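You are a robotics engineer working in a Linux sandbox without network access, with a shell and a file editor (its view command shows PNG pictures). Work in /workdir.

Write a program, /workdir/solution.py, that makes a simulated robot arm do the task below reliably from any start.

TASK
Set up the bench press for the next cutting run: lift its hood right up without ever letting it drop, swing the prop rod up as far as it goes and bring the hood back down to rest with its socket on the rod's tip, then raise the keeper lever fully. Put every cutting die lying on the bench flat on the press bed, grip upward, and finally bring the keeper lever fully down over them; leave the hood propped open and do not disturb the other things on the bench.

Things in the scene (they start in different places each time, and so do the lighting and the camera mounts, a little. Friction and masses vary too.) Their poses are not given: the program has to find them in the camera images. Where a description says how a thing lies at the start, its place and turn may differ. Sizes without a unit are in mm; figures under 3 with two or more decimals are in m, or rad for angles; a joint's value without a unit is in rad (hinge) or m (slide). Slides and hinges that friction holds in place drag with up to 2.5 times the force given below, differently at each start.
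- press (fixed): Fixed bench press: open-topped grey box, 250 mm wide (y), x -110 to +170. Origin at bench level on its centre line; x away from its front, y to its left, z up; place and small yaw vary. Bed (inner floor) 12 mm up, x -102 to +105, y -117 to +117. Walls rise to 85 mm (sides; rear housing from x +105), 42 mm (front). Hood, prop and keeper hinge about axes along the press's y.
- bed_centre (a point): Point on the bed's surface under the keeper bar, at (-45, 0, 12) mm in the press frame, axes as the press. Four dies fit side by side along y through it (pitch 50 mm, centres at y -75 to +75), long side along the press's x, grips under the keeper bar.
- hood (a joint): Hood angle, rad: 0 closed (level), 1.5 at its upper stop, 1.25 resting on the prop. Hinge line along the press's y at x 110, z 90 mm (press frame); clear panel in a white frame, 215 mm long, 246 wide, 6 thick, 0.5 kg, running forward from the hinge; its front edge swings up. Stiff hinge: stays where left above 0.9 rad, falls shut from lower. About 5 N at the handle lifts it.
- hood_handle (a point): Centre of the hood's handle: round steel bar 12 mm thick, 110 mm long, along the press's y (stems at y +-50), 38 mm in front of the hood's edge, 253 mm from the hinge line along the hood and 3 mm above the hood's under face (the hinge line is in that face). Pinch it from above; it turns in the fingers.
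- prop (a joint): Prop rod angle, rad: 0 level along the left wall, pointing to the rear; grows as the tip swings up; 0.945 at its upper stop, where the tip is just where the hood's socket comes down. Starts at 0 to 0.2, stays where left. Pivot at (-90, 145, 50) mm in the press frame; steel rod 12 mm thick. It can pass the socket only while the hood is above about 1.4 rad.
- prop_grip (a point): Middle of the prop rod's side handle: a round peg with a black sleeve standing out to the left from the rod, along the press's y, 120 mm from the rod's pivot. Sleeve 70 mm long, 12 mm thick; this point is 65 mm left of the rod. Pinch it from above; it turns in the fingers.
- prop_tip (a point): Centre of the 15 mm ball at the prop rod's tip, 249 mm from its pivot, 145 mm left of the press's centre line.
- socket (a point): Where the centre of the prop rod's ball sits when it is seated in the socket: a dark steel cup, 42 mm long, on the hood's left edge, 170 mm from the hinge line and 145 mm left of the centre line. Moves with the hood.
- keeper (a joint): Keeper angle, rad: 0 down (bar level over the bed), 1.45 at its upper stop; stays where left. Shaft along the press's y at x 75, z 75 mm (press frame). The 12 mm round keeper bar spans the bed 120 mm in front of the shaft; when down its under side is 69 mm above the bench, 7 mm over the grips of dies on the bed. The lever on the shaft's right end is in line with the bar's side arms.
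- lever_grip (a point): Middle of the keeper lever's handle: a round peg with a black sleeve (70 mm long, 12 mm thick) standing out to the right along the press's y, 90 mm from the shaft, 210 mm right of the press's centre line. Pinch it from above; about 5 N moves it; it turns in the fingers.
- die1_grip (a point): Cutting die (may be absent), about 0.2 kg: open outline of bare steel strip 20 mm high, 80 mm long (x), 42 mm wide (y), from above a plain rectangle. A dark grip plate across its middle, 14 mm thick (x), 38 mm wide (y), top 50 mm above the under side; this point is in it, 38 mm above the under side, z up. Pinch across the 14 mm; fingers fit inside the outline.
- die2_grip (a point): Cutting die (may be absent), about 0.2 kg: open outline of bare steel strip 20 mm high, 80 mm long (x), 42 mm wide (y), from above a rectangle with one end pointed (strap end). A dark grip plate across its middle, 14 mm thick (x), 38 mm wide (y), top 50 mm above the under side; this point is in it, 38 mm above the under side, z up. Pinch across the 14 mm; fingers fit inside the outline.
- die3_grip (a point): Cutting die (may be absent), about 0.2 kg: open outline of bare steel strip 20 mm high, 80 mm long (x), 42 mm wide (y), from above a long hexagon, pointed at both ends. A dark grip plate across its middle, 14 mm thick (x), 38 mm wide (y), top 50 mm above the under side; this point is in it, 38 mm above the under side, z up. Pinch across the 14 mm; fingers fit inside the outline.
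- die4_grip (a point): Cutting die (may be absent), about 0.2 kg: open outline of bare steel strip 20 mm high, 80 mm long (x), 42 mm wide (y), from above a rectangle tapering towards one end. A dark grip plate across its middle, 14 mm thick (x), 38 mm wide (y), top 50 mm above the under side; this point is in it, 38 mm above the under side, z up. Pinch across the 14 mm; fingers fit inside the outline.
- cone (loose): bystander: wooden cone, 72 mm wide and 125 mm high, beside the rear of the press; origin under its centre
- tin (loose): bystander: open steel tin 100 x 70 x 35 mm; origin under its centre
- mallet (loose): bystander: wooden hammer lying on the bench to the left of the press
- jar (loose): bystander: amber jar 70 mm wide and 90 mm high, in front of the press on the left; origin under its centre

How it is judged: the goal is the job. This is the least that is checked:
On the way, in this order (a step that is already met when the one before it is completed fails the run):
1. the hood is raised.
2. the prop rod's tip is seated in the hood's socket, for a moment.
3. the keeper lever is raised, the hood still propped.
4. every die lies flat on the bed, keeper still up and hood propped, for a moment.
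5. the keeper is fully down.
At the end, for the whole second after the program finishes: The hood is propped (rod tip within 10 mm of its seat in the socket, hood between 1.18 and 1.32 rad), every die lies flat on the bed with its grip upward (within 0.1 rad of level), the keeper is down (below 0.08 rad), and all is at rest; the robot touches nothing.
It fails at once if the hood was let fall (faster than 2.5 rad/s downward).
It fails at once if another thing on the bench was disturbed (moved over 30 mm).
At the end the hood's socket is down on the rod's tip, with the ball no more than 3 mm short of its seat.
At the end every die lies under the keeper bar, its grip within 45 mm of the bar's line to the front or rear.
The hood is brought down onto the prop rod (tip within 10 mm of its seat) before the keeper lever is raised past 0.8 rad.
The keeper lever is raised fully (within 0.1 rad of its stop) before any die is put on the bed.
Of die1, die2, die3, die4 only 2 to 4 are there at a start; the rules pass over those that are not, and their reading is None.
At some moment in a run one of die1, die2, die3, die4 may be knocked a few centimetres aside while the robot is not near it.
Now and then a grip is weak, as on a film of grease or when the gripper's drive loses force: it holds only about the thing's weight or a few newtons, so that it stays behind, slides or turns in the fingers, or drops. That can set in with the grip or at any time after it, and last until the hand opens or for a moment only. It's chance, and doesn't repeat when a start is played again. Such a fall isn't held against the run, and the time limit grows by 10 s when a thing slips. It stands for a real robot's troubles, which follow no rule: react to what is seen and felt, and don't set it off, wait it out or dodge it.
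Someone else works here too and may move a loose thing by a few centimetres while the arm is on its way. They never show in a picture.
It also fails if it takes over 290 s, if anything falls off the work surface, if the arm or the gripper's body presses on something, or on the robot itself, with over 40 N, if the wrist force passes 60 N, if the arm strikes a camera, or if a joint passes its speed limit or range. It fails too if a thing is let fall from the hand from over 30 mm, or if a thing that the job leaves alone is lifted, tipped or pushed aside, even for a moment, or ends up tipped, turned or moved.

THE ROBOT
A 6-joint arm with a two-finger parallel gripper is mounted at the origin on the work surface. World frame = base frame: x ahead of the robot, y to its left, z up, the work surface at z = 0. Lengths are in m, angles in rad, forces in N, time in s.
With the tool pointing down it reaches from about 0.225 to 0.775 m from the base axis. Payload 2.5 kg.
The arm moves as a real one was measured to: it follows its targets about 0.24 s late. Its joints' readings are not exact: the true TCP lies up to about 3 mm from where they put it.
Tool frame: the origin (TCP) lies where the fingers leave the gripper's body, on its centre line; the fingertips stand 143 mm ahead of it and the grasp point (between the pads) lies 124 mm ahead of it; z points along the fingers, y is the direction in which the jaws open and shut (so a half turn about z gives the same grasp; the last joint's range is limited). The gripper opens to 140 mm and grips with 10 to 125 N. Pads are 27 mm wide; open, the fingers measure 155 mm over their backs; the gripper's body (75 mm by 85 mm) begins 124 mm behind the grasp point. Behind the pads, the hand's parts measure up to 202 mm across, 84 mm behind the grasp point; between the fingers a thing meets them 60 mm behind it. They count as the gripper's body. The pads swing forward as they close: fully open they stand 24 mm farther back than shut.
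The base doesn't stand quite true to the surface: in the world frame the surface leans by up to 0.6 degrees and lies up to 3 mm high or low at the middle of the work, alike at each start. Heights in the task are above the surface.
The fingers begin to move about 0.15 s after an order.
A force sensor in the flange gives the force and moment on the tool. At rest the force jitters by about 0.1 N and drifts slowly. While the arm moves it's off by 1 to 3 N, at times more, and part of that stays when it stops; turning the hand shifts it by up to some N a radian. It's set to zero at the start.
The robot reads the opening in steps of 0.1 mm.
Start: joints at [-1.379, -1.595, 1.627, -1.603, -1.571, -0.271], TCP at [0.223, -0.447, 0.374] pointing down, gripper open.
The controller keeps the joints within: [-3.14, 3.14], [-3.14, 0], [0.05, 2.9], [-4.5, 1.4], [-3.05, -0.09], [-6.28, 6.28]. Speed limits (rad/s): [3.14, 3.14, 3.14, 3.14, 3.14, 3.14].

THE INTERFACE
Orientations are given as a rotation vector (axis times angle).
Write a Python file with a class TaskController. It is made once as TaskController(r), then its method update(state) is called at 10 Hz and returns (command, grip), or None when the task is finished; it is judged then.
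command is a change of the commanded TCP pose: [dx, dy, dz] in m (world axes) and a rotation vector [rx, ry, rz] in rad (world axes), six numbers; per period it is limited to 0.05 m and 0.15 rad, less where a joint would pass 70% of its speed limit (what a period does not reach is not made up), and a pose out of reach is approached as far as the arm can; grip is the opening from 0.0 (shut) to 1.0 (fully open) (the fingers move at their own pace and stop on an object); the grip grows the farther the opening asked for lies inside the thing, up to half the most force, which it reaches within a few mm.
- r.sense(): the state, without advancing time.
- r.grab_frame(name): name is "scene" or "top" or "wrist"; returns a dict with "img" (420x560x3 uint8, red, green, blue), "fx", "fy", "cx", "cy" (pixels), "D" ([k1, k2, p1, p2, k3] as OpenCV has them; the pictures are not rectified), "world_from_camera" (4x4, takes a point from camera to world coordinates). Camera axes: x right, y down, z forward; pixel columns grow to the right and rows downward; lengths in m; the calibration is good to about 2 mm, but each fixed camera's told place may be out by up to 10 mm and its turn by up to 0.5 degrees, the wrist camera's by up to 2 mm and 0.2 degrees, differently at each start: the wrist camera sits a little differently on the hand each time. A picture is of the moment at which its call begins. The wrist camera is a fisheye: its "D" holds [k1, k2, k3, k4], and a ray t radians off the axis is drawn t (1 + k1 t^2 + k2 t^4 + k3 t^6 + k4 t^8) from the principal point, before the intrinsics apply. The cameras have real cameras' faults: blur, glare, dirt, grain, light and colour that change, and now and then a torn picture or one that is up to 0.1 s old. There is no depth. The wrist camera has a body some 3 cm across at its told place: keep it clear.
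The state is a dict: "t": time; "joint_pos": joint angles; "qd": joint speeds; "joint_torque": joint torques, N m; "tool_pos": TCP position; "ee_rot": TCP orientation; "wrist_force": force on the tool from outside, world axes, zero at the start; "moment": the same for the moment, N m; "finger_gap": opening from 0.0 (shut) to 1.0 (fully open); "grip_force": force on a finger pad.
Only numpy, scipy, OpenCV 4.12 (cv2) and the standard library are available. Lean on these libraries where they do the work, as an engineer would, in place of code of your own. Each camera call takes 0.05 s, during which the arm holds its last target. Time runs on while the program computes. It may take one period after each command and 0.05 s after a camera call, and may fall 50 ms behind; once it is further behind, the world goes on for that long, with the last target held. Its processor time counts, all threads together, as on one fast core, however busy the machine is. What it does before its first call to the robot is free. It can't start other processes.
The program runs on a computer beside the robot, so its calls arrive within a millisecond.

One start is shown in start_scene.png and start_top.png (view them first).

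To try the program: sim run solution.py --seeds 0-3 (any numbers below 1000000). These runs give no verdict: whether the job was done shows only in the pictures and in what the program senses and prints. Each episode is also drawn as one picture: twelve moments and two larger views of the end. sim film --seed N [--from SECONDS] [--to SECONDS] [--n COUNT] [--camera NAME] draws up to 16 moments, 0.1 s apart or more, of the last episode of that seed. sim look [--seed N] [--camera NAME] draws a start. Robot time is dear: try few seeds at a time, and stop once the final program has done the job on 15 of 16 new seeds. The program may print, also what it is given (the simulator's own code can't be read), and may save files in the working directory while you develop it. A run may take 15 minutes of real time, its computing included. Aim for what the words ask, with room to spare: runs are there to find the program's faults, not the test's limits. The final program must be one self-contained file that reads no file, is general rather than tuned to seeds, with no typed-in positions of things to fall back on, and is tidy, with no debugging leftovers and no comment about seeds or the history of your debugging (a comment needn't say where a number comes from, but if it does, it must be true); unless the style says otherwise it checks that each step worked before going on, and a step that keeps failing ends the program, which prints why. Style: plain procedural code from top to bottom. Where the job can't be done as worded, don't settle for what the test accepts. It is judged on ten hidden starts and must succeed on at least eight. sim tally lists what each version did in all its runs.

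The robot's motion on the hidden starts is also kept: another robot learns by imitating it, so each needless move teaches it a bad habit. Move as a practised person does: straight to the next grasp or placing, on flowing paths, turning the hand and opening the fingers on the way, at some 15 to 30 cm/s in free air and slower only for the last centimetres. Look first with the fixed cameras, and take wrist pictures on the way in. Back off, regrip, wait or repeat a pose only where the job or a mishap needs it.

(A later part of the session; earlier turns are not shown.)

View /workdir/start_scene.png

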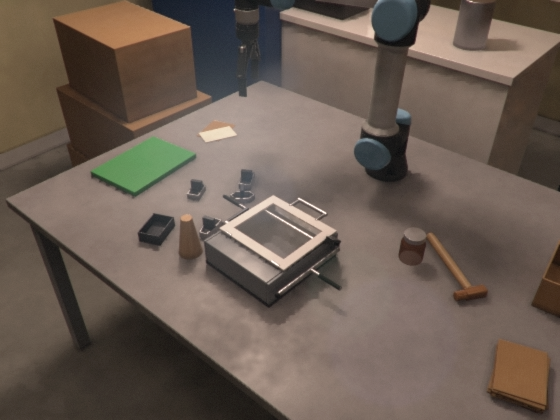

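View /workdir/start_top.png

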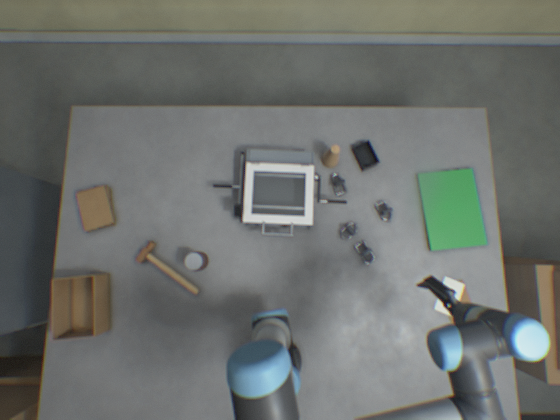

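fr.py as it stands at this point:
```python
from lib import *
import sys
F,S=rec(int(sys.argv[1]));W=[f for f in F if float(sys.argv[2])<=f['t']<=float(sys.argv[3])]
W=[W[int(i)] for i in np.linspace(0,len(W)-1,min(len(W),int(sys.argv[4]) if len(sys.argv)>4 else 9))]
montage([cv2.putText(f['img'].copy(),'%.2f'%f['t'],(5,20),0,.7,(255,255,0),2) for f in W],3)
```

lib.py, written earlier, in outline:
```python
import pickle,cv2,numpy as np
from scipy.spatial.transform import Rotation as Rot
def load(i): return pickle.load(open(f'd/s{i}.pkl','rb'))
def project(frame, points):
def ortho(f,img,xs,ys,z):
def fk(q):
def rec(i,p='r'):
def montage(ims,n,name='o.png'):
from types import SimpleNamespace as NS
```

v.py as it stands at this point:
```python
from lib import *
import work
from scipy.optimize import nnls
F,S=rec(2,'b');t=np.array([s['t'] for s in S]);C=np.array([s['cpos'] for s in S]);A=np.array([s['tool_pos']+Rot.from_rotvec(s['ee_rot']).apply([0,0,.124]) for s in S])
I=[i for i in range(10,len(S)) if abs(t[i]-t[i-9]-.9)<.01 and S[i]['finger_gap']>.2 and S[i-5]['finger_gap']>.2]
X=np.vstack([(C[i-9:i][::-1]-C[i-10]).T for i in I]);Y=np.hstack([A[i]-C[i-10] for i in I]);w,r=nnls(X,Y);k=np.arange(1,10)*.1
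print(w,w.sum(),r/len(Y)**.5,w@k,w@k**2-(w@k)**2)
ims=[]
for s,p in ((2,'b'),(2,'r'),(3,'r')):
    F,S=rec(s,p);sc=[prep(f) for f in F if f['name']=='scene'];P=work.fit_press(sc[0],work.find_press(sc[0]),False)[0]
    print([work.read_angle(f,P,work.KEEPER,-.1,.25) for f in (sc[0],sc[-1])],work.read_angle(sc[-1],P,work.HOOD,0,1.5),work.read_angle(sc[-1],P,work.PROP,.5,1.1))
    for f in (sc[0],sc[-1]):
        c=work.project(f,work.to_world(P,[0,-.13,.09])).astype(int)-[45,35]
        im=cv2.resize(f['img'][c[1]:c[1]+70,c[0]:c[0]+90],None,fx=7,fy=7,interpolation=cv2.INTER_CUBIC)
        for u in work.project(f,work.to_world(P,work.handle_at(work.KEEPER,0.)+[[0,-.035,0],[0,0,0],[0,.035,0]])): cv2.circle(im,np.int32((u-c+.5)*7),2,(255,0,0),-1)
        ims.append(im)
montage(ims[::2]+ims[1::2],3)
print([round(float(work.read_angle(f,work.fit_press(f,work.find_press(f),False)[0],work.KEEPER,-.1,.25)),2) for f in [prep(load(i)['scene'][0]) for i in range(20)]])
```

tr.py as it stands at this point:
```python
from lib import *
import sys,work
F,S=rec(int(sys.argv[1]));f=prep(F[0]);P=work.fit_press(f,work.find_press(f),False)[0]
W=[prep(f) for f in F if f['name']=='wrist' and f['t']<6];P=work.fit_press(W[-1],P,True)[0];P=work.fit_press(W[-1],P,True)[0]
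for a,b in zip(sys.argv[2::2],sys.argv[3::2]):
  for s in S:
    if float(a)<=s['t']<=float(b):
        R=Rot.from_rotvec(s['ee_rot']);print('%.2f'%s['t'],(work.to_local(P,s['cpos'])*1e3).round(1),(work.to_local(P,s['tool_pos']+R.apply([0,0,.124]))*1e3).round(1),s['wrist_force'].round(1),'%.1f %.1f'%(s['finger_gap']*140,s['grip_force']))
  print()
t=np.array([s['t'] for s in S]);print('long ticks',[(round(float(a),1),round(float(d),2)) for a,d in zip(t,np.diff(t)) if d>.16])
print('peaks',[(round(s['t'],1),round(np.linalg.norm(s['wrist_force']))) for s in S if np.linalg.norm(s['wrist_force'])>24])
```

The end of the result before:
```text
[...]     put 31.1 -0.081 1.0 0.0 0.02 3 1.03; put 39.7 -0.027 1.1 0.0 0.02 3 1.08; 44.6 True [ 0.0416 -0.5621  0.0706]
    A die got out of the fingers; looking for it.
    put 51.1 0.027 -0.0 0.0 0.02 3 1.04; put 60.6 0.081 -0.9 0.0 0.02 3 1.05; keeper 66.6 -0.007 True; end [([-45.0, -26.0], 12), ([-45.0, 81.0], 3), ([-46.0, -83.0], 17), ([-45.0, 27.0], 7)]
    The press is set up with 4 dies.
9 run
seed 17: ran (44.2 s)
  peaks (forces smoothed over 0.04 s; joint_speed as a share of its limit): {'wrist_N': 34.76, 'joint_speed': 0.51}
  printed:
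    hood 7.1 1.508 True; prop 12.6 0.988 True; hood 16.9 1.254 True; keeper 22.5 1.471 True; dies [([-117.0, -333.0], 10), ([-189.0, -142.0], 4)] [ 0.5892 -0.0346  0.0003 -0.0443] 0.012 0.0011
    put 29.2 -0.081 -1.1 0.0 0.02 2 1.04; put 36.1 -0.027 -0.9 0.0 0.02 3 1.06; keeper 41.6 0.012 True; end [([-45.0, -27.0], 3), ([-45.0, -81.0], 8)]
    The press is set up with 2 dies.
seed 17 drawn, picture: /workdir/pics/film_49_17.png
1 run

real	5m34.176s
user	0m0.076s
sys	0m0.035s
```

```bash
cd /workdir; sim tally | tail -4; python3 fr.py 11 22.5 35.2 12; cat > st.py <<'E'
from lib import *
import work,sys
from multiprocessing import Pool
def one(s):
    F,S=rec(s);f=prep(F[0]);P=work.fit_press(f,work.find_press(f),False)[0]
    W=[prep(f) for f in F if f['name']=='wrist' and f['st']['finger_gap']>.25];E=[f for f in W if f['t']<6]
    P=work.fit_press(E[-1],P,True)[0];o=[]
    for f in W:
        for q in work.find_dies(f,np.array([P[0]-.08,f['eye'][1],P[2]]),.25,9,.5):
            if work.in_press(NS(press=P),q):continue
            sh=work.fit_die(f,q)[1];rim=work.sample(f,work.to_world(q,work.ANY_RIM[None]))
            a=np.linspace(0,6.28,40);ring=work.sample(f,work.to_world(q,np.c_[.07*np.cos(a),.06*np.sin(a),a*0][None]))
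            o.append([s,f['t'],*work.to_local(P,q[:3])[:2]*1e3,sh,work.plate_darkness(f,q),np.percentile(rim,70)-np.percentile(ring,70),work.in_wrist_view(f,work.to_world(q,work.ANY_RIM)).mean(),np.linalg.norm(f['eye'][:2]-q[:2])/f['eye'][2],q[3]])
    return np.array(o)
if __name__=='__main__':
    R=Pool(4).map(one,eval(sys.argv[1]));T=[];B=[]
    for o in R:
        for r in o:
            (T if ((np.linalg.norm(o[:,2:4]-r[2:4],axis=1)<7)&(o[:,4]>.88)&(o[:,7]>.9)).any() else B).append(r)
    np.set_printoptions(precision=2,threshold=9999)
    T=np.array(T);print(len(T));print(np.percentile(T[:,4:9],[0,1,5,20,50,100],axis=0));B=np.array(B);print(B[B[:,4]>.58][:,:9])
E
python3 st.py "list(range(13))+[17]"
```

View /workdir/o.png

```text
version 7, dev.py: 4 runs, on seeds 0-3; peak wrist force 36 N, highest fall 0 mm, largest shift of a thing to be left alone 0 mm
version 8, dev.py: 4 runs, on seeds 0-3; peak wrist force 40 N, highest fall 0 mm, largest shift of a thing to be left alone 0 mm
version 9, dev.py: 10 runs, on seeds 4-12,17; peak wrist force 47 N, highest fall 0 mm, largest shift of a thing to be left alone 11 mm
The program as it stands hasn't run.
1178
[[ 0.48 -0.05 -0.44  0.48  0.02]
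 [ 0.56  0.19 -0.33  0.58  0.08]
 [ 0.67  0.31 -0.22  0.83  0.13]
 [ 0.8   0.42 -0.12  1.    0.22]
 [ 0.94  0.54 -0.03  1.    0.41]
 [ 1.    0.95  0.5   1.    1.43]]
[[   1.     30.3  -290.39 -309.94    0.6     0.39   -0.18    1.      0.76]
 [   1.     37.25 -289.56 -310.81    0.58    0.31   -0.14    1.      0.75]
 [   1.     46.6    85.13 -348.99    0.58    0.85   -0.3     1.      0.67]
 [   2.      3.15 -116.75    0.48    0.66    0.29    0.05    0.75    0.28]
 [   2.      3.3  -117.08   -1.64    0.63    0.32   -0.11    0.8     0.26]
 [   2.      3.45 -117.17   -2.07    0.69    0.36   -0.15    0.79    0.26]
 [   2.      3.6  -116.78   -1.87    0.65    0.26   -0.11    0.77    0.27]
 [   2.      3.75 -117.16   -1.17    0.65    0.27   -0.12    0.75    0.27]
 [   2.      3.9  -117.1    -1.64    0.65    0.29   -0.09    0.75    0.28]
 [   2.     51.6   212.03 -406.52    0.6     0.33   -0.56    1.      0.97]
 [   3.      3.05 -114.95   -0.58    0.69    0.84    0.3     0.75    0.28]
 [   3.      3.2  -116.01   -2.06    0.67    0.36   -0.03    0.79    0.27]
 [   3.      3.35 -116.56   -2.74    0.68    0.57   -0.02    0.77    0.26]
 [   3.      3.5  -117.78   -2.55    0.8     0.59   -0.09    0.78    0.27]
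 [   3.      3.65 -117.15   -2.83    0.65    0.68    0.03    0.76    0.27]
 [   3.      3.8  -117.32   -2.59    0.84    0.61   -0.06    0.75    0.27]
 [   4.      0.2   213.36 -468.85    0.74    0.79   -0.64    1.      1.07]
 [   4.      0.55  213.45 -468.97    0.59    0.84   -0.55    1.      1.04]
 [   4.      3.5  -116.06    0.07    0.71    0.2    -0.06    0.77    0.27]
 [   4.      3.65 -118.16   -2.08    0.77    0.36    0.01    0.81    0.26]
 [   4.      3.8  -118.26   -1.87    0.65    0.38    0.04    0.8     0.26]
 [   4.      3.95 -118.37   -1.71    0.67    0.35   -0.04    0.79    0.27]
 [   4.      4.1  -122.3    -0.54    0.66    0.35   -0.06    0.78    0.27]
 [   4.     19.3   182.1  -469.5     0.61    0.96   -0.7     1.      0.73]
 [   4.     19.75  185.91 -471.93    0.62    0.37   -0.75    1.      0.94]
 [   4.     24.3  -150.11 -572.28    0.6     0.42   -0.06    1.      0.64]
 [   5.      3.25 -117.6    -4.95    0.65    0.47   -0.06    0.7     0.31]
 [   5.      3.4  -118.12   -9.01    0.62    0.24   -0.14    0.81    0.26]
 [   5.      3.55 -118.72   -0.87    0.65    0.23    0.03    0.79    0.27]
 [   5.      3.7  -118.46   -2.59    0.67    0.35    0.09    0.8     0.26]
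 [   5.      3.85 -118.64   -2.55    0.63    0.35    0.17    0.8     0.26]
 [   5.      4.   -118.84   -1.84    0.65    0.37    0.18    0.78    0.27]
 [   5.      4.15 -118.84   -1.45    0.63    0.29    0.1     0.76    0.27]
 [   5.     19.65    8.49 -153.04    0.72    0.35   -0.04    0.74    0.35]
 [   5.     45.4     9.93 -156.74    0.68    0.33   -0.07    0.45    0.39]
 [   6.      3.2  -118.58   -1.95    0.65    0.19    0.02    0.79    0.26]
 [   6.      3.35 -118.8    -2.76    0.67    0.24    0.02    0.8     0.26]
 [   6.      3.5  -119.01   -3.03    0.62    0.22    0.03    0.8     0.26]
 [   6.      3.65 -119.32   -3.35    0.63    0.22    0.04    0.78    0.26]
 [   6.      3.8  -119.64   -3.4     0.65    0.33    0.11    0.77    0.26]
 [   6.     43.35    1.91 -142.35    0.67    0.2    -0.14    0.31    0.42]
 [   7.      3.25 -113.89    3.23    0.72    0.59   -0.11    0.66    0.32]
 [   7.      3.4  -113.91   -0.83    0.69    0.61   -0.13    0.74    0.28]
 [   7.      3.55 -118.07   -2.7     0.65    0.45    0.01    0.78    0.26]
 [   7.      3.7  -118.33   -4.02    0.68    0.47    0.01    0.78    0.26]
 [   7.      3.85 -118.54   -4.42    0.63    0.52    0.09    0.78    0.26]
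 [   7.      4.   -118.44   -4.21    0.68    0.53    0.1     0.77    0.26]
 [   7.      4.15 -118.53   -4.19    0.68    0.49    0.09    0.77    0.27]
 [   8.      0.55 -261.41 -293.66    0.92    0.03   -0.04    0.53    0.55]
 [   8.      0.9  -266.95 -312.11    0.67    0.37   -0.18    0.59    0.36]
 [   8.      1.95   51.79 -379.86    0.65    0.45   -0.62    1.      0.75]
 [   8.      2.3    50.24 -380.46    0.68    0.85   -0.56    1.      0.79]
 [   8.      2.95 -116.12   -0.75    0.66    0.28   -0.02    0.76    0.27]
 [   8.      3.1  -116.94   -2.33    0.63    0.24   -0.06    0.8     0.26]
 [   8.      3.25 -117.23   -3.08    0.63    0.25   -0.02    0.8     0.26]
 [   8.      3.4  -117.59   -3.09    0.69    0.19   -0.07    0.79    0.26]
 [   8.      3.55 -117.63   -2.93    0.65    0.19   -0.1     0.77    0.27]
 [   8.     36.05   41.52 -388.22    0.64    0.19   -0.39    1.      0.62]
 [   8.     37.05   75.79 -372.59    0.64    0.6    -0.91    1.      0.96]
 [   8.     43.55   42.64 -392.51    0.74    1.12   -0.4     0.58    0.7 ]
 [   8.     52.15   43.23 -392.01    0.62    1.05   -0.45    0.88    0.61]
 [   8.     63.05   43.94 -381.2     0.69    0.48   -0.55    1.      0.37]
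 [   9.      3.3  -118.     40.87    0.74    0.28   -0.09    0.51    0.38]
 [   9.      3.45 -118.55   -2.72    0.63    0.31    0.12    0.8     0.26]
 [   9.      3.6  -118.28   37.68    0.73    0.47   -0.26    0.48    0.38]
 [   9.      3.75 -118.63   -1.56    0.75    0.34    0.17    0.75    0.27]
 [   9.      3.9  -118.33   -1.73    0.65    0.22    0.13    0.75    0.28]
 [   9.     39.05 -287.25 -455.61    0.83    0.4    -0.24    0.5     0.79]
 [  10.      1.25  124.17 -270.75    0.79    0.45   -0.14    1.      0.87]
 [  10.      1.6    31.05 -140.08    0.62    0.41   -0.07    1.      0.77]
 [  10.      1.6   123.52 -270.94    0.67    0.4    -0.16    1.      0.79]
 [  10.      3.05 -117.02    0.15    0.64    0.25   -0.1     0.75    0.28]
 [  10.     31.35   17.65 -443.15    0.69    0.63   -0.06    0.5     0.54]
 [  11.      2.3   197.91 -339.81    0.61    0.65   -0.59    1.      1.01]
 [  11.      2.55   35.31 -194.03    0.59    0.51   -0.14    1.      0.57]
 [  11.      2.8  -116.98    0.67    0.67    0.25   -0.03    0.75    0.28]
 [  11.      3.25 -117.85    7.67    0.65    0.22   -0.25    0.74    0.29]
 [  11.      3.4    36.03 -194.93    0.6     0.23   -0.15    1.      0.77]
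 [  11.      3.55   36.69 -195.43    0.63    0.21   -0.14    1.      0.79]
 [  11.      3.55 -117.57    8.62    0.63    0.27   -0.27    0.74    0.31]
 [  11.     24.7    49.08 -188.03    0.88    0.54   -0.      1.      1.37]
 [  11.     25.15   48.76 -186.32    0.85    0.45    0.      0.87    1.54]
 [  11.     25.3    16.88 -350.14    0.62    0.59   -0.29    1.      0.58]
 [  11.     25.75   15.19 -347.04    0.62    0.57   -0.33    1.      0.59]
 [  11.     27.3  -157.19 -403.87    0.61    0.35    0.01    1.      0.58]
 [  11.     27.3   195.37 -340.7     0.62    0.37   -0.56    1.      0.67]
 [  11.     27.45 -158.14 -402.61    0.74    0.33   -0.01    1.      0.59]
 [  11.     27.45  194.87 -340.85    0.66    0.4    -0.56    1.      0.67]
 [  11.     27.6  -158.08 -401.91    0.68    0.33   -0.03    1.      0.59]
 [  11.     27.6   194.7  -341.14    0.66    0.39   -0.55    1.      0.67]
 [  11.     28.05 -157.89 -397.73    1.      0.31    0.04    0.5     0.4 ]
 [  11.     29.3    48.54 -185.59    0.73    0.41    0.02    0.89    1.52]
 [  11.     29.6    48.7  -187.64    0.79    0.38   -0.      0.86    1.53]
 [  11.     29.75   50.73 -187.96    0.91    0.46   -0.05    0.84    1.53]
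 [  11.     30.05   49.65 -188.13    0.88    0.39   -0.05    0.85    1.53]
 [  11.     31.6  -157.97 -403.09    0.82    0.36    0.01    1.      0.58]
 [  11.     31.6   195.19 -340.66    0.6     0.35   -0.57    1.      0.67]
 [  11.     31.75 -156.97 -403.17    0.61    0.35   -0.      1.      0.59]
 [  11.     31.75  194.91 -340.85    0.67    0.37   -0.58    1.      0.67]
 [  11.     31.9  -158.04 -401.84    0.74    0.33   -0.01    1.      0.59]
 [  11.     31.9   194.19 -340.85    0.72    0.39   -0.56    1.      0.67]
 [  11.     32.35 -157.68 -397.61    1.      0.29    0.04    0.5     0.39]
 [  11.     33.75   16.4  -349.56    0.62    0.55   -0.34    1.      0.59]
 [  11.     33.75   47.52 -187.36    0.88    0.4    -0.02    0.87    1.53]
 [  12.      3.5  -118.09    2.24    0.65    0.59    0.14    0.74    0.3 ]
 [  12.      3.65 -118.03   -1.66    0.76    0.66    0.05    0.8     0.26]
 [  12.      3.8  -118.     -4.3     0.77    0.81    0.03    0.82    0.25]
 [  12.      3.8  -119.91   51.34    0.65    0.47   -0.15    0.39    0.39]
 [  12.      3.95 -118.02   -4.91    0.68    0.72   -0.06    0.82    0.25]
 [  12.      3.95 -120.58   53.43    0.59    0.37   -0.13    0.27    0.41]
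 [  12.      4.1  -117.14   -4.97    0.82    0.76   -0.03    0.79    0.26]
 [  12.      4.25 -120.86   -4.69    0.82    0.46   -0.02    0.81    0.25]
 [  12.      4.4  -116.55   -3.3     0.8     0.63   -0.05    0.75    0.27]
 [  12.     19.65   24.5  -130.23    0.6     0.3     0.05    0.73    0.31]
 [  12.     24.6    34.56 -544.89    0.66    0.98   -0.25    0.68    0.64]
 [  17.      2.6  -117.23   -0.26    0.65    0.24   -0.01    0.74    0.28]
 [  17.      2.75 -118.41   -1.7     0.63    0.24    0.02    0.79    0.26]
 [  17.      2.9  -118.12   45.03    0.69    0.31   -0.13    0.41    0.4 ]
 [  17.      3.35 -118.55   -1.82    0.63    0.24    0.03    0.76    0.27]]
```

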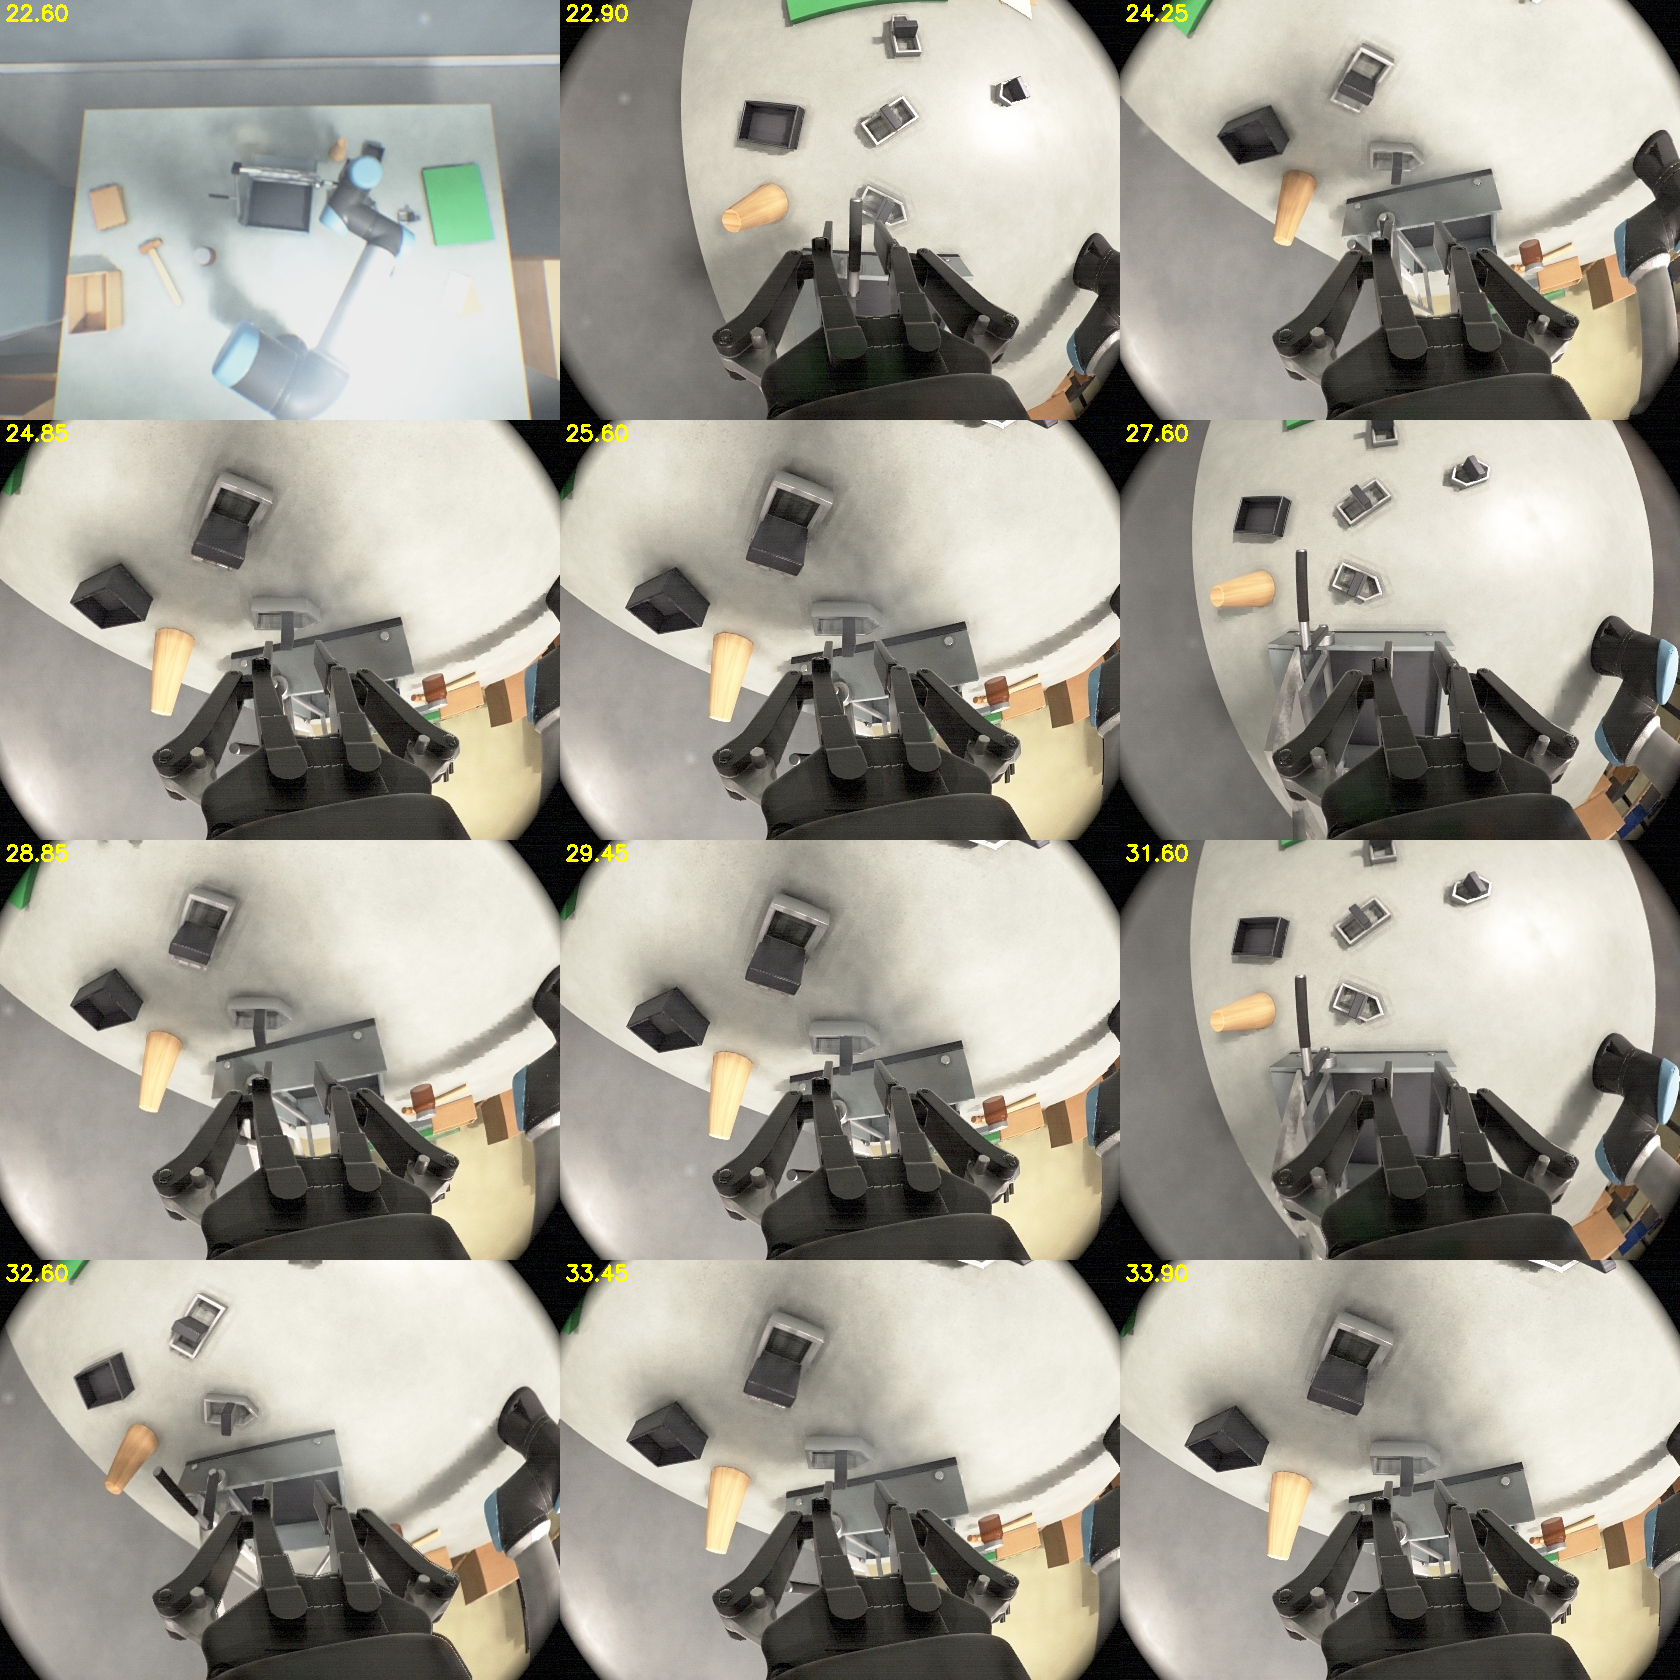

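```bash
cd /workdir; cat > v.py <<'E'
from lib import *
import work
F,S=rec(10);sc=[f for f in F if f['name']=='scene'];print([f['t'] for f in sc])
montage([cv2.putText(cv2.resize(f['img'][180:270,130:250],None,fx=5,fy=5,interpolation=cv2.INTER_CUBIC),'%.1f'%f['t'],(5,20),0,.7,(255,255,0),2) for f in sc],3)
for s in list(range(4,13))+[17]:
    F,S=rec(s);sc=[prep(f) for f in F if f['name']=='scene'];P=work.fit_press(sc[0],work.find_press(sc[0]),False)[0];tp=prep(F[0]);Q=work.fit_press(tp,work.find_press(tp),False)[0]
    c=work.find_cone([(sc[0],P),(tp,Q)]);u=work.project(sc[0],work.to_world(P,c+[0,0,.05])).astype(int)
    def w(f):
        a=np.log(f['img'][u[1]-32:u[1]+32,u[0]-24:u[0]+24].astype(np.float32)+10);a=cv2.GaussianBlur(a[...,0]-a[...,2],None,1);a-=np.median(a);m=cv2.moments(np.float32(a>a.max()*.45));return np.array([m['m10'],m['m01']])/m['m00']
    print(s,c,work.find_cone([(sc[0],P)]),[(w(f)-w(sc[0])).round(1).tolist() for f in sc[1:]])
E
python3 v.py; cp o.png w.png; python3 fr.py 10 23.5 27 9; python3 tr.py 10 24 27
```

View /workdir/o.png

```text
[0.05, 20.4, 22.85, 59.25, 62.4, 63.3]
4 [ 0.262 -0.35   0.   ] [ 0.274 -0.33   0.   ] [[-0.1, 0.1], [-0.1, 0.2], [0.0, 0.3], [-0.1, -0.0], [-0.1, 0.1]]
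5 [ 0.262 -0.366  0.   ] [ 0.27  -0.358  0.   ] [[0.0, -0.7], [-0.3, -0.6], [0.0, -1.0], [-0.5, -0.8], [0.1, -0.8]]
6 [ 0.206 -0.254  0.   ] [ 0.206 -0.258  0.   ] [[-0.2, 0.1], [-0.2, 0.1], [-0.2, 0.2], [-0.2, 0.2], [-0.2, 0.2]]
7 [ 0.25  -0.366  0.   ] [ 0.266 -0.346  0.   ] [[-0.0, 0.2], [-0.0, 0.0], [0.0, 1.2], [-0.0, 1.2], [-0.0, 1.2]]
8 [ 0.122 -0.27   0.   ] [ 0.126 -0.27   0.   ] [[0.1, 0.5], [0.1, 0.5], [0.1, 0.1], [0.1, 0.7], [0.2, 0.7]]
9 [ 0.178 -0.318  0.   ] [ 0.182 -0.314  0.   ] [[0.1, -0.2], [0.1, 0.1], [0.1, 0.0], [0.1, 0.0], [0.1, 0.0]]
10 [ 0.238 -0.274  0.   ] [ 0.242 -0.274  0.   ] [[-1.0, 0.7], [-1.0, 0.6], [-1.2, 0.5], [-1.1, 0.6], [-1.1, 0.7]]
11 [ 0.226 -0.202  0.   ] [ 0.23  -0.206  0.   ] [[-0.2, -0.0], [0.1, 0.3], [-0.0, -0.0]]
12 [ 0.238 -0.378  0.   ] [ 0.242 -0.382  0.   ] [[-0.2, -0.5], [-0.1, -0.3], [0.0, 0.1], [0.0, 0.2], [-0.0, 0.0]]
17 [ 0.066 -0.254  0.   ] [ 0.082 -0.234  0.   ] [[-0.0, 0.1], [-0.1, -0.5], [-0.1, -0.4], [0.5, -1.0], [-0.1, -0.1]]
24.00 [ 161.1 -275.9  146.2] [ 137.  -259.2  211.8] [1.9 1.6 1.3] 42.0 0.0
24.15 [ 161.1 -275.9  119.2] [ 151.8 -269.6  189.2] [2.1 1.5 0.7] 42.0 0.0
24.25 [ 161.7 -276.3   94.4] [ 157.1 -273.1  171.4] [1.9 1.8 1.9] 42.0 0.0
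24.40 [ 161.8 -276.8   76.7] [ 160.3 -275.3  140. ] [1.6 2.1 0.6] 42.0 0.0
24.55 [ 161.8 -276.8   64.1] [ 161.5 -276.1  112.6] [1.5 2.  0. ] 42.0 0.0
24.65 [ 161.8 -276.8   55.3] [ 161.9 -276.5   96.9] [2.4 2.2 0.9] 42.0 0.0
24.75 [ 161.8 -276.8   49.1] [ 162.  -276.7   82.1] [2.4 1.8 0.1] 42.0 0.0
24.85 [ 161.8 -276.8   44.8] [ 161.9 -276.8   69.6] [1.7 2.  0.2] 42.0 0.0
24.95 [ 161.8 -276.8   44.7] [ 161.9 -276.8   59.9] [1.8 1.7 0.5] 42.0 0.0
25.05 [ 161.8 -276.8   44.7] [ 161.8 -276.8   52.8] [2.  2.1 0.6] 42.0 0.0
25.15 [ 161.8 -276.8   44.7] [ 161.8 -276.8   48.5] [ 1.6  2.5 -0.8] 42.0 0.0
25.25 [ 161.8 -276.8   44.7] [ 161.7 -276.8   46.4] [1.5 1.9 0.1] 42.0 0.0
25.35 [ 161.8 -276.8   44.7] [ 161.8 -276.8   45.4] [ 1.7  2.  -0.2] 32.1 0.0
25.45 [ 161.8 -276.8   44.7] [ 161.8 -276.7   45.2] [-0.4  3.   4. ] 13.2 18.2
25.55 [ 161.  -278.2   52.5] [ 161.9 -276.8   45.2] [1.  2.3 4.3] 13.2 19.9
25.65 [ 159.3 -281.1   68.2] [ 161.8 -276.8   45.3] [1.4 3.  1. ] 13.1 19.7
25.80 [ 155.7 -285.7   83.8] [ 161.1 -277.5   48.9] [ 1.3  2.  -2.4] 13.1 19.7
25.90 [ 149.3 -292.2   93.6] [ 160.2 -278.9   55.9] [ 1.9  2.3 -2.9] 13.1 19.7
26.00 [ 139.  -300.7  100.9] [ 158.5 -281.7   67.1] [ 2.5  2.4 -1.6] 13.1 19.7
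26.10 [ 124.4 -307.7  109.2] [ 154.9 -286.1   78.9] [ 2.7  2.1 -2.1] 13.1 19.7
26.25 [ 104.8 -308.8  118.3] [ 145.7 -294.8   92.7] [ 1.9  1.8 -1.9] 13.1 19.7
26.35 [  81.6 -299.9  126.5] [ 136.9 -300.3   99.9] [ 2.3  1.5 -2.3] 13.1 19.7
26.45 [  60.3 -284.4  132.1] [ 123.6 -304.5  107.8] [ 1.6  1.4 -1.8] 13.1 19.7
26.55 [  39.8 -267.6  137. ] [ 106.  -304.   116.2] [ 2.5  1.4 -1.3] 13.1 19.7
26.70 [  19.2 -250.7  142. ] [  78.5 -293.4  126.6] [ 1.8  0.8 -1. ] 13.1 19.7
26.80 [  -1.3 -233.9  146.9] [  61.7 -282.9  131.6] [ 2.1  1.3 -1.6] 13.1 19.7
26.90 [ -21.  -216.2  151.7] [  43.4 -269.2  136.5] [ 1.8  0.6 -2.4] 13.1 19.7
27.00 [ -36.8 -194.7  155.8] [  24.  -253.8  141.5] [ 0.7  1.6 -2.2] 13.1 19.7

long ticks [(0.0, 0.2), (20.3, 0.25), (22.8, 0.3), (59.1, 0.25), (62.3, 0.25)]
peaks [(12.8, 26), (12.9, 36), (22.6, 26), (29.2, 31), (36.8, 26), (55.9, 24), (62.1, 30), (62.2, 46)]
```

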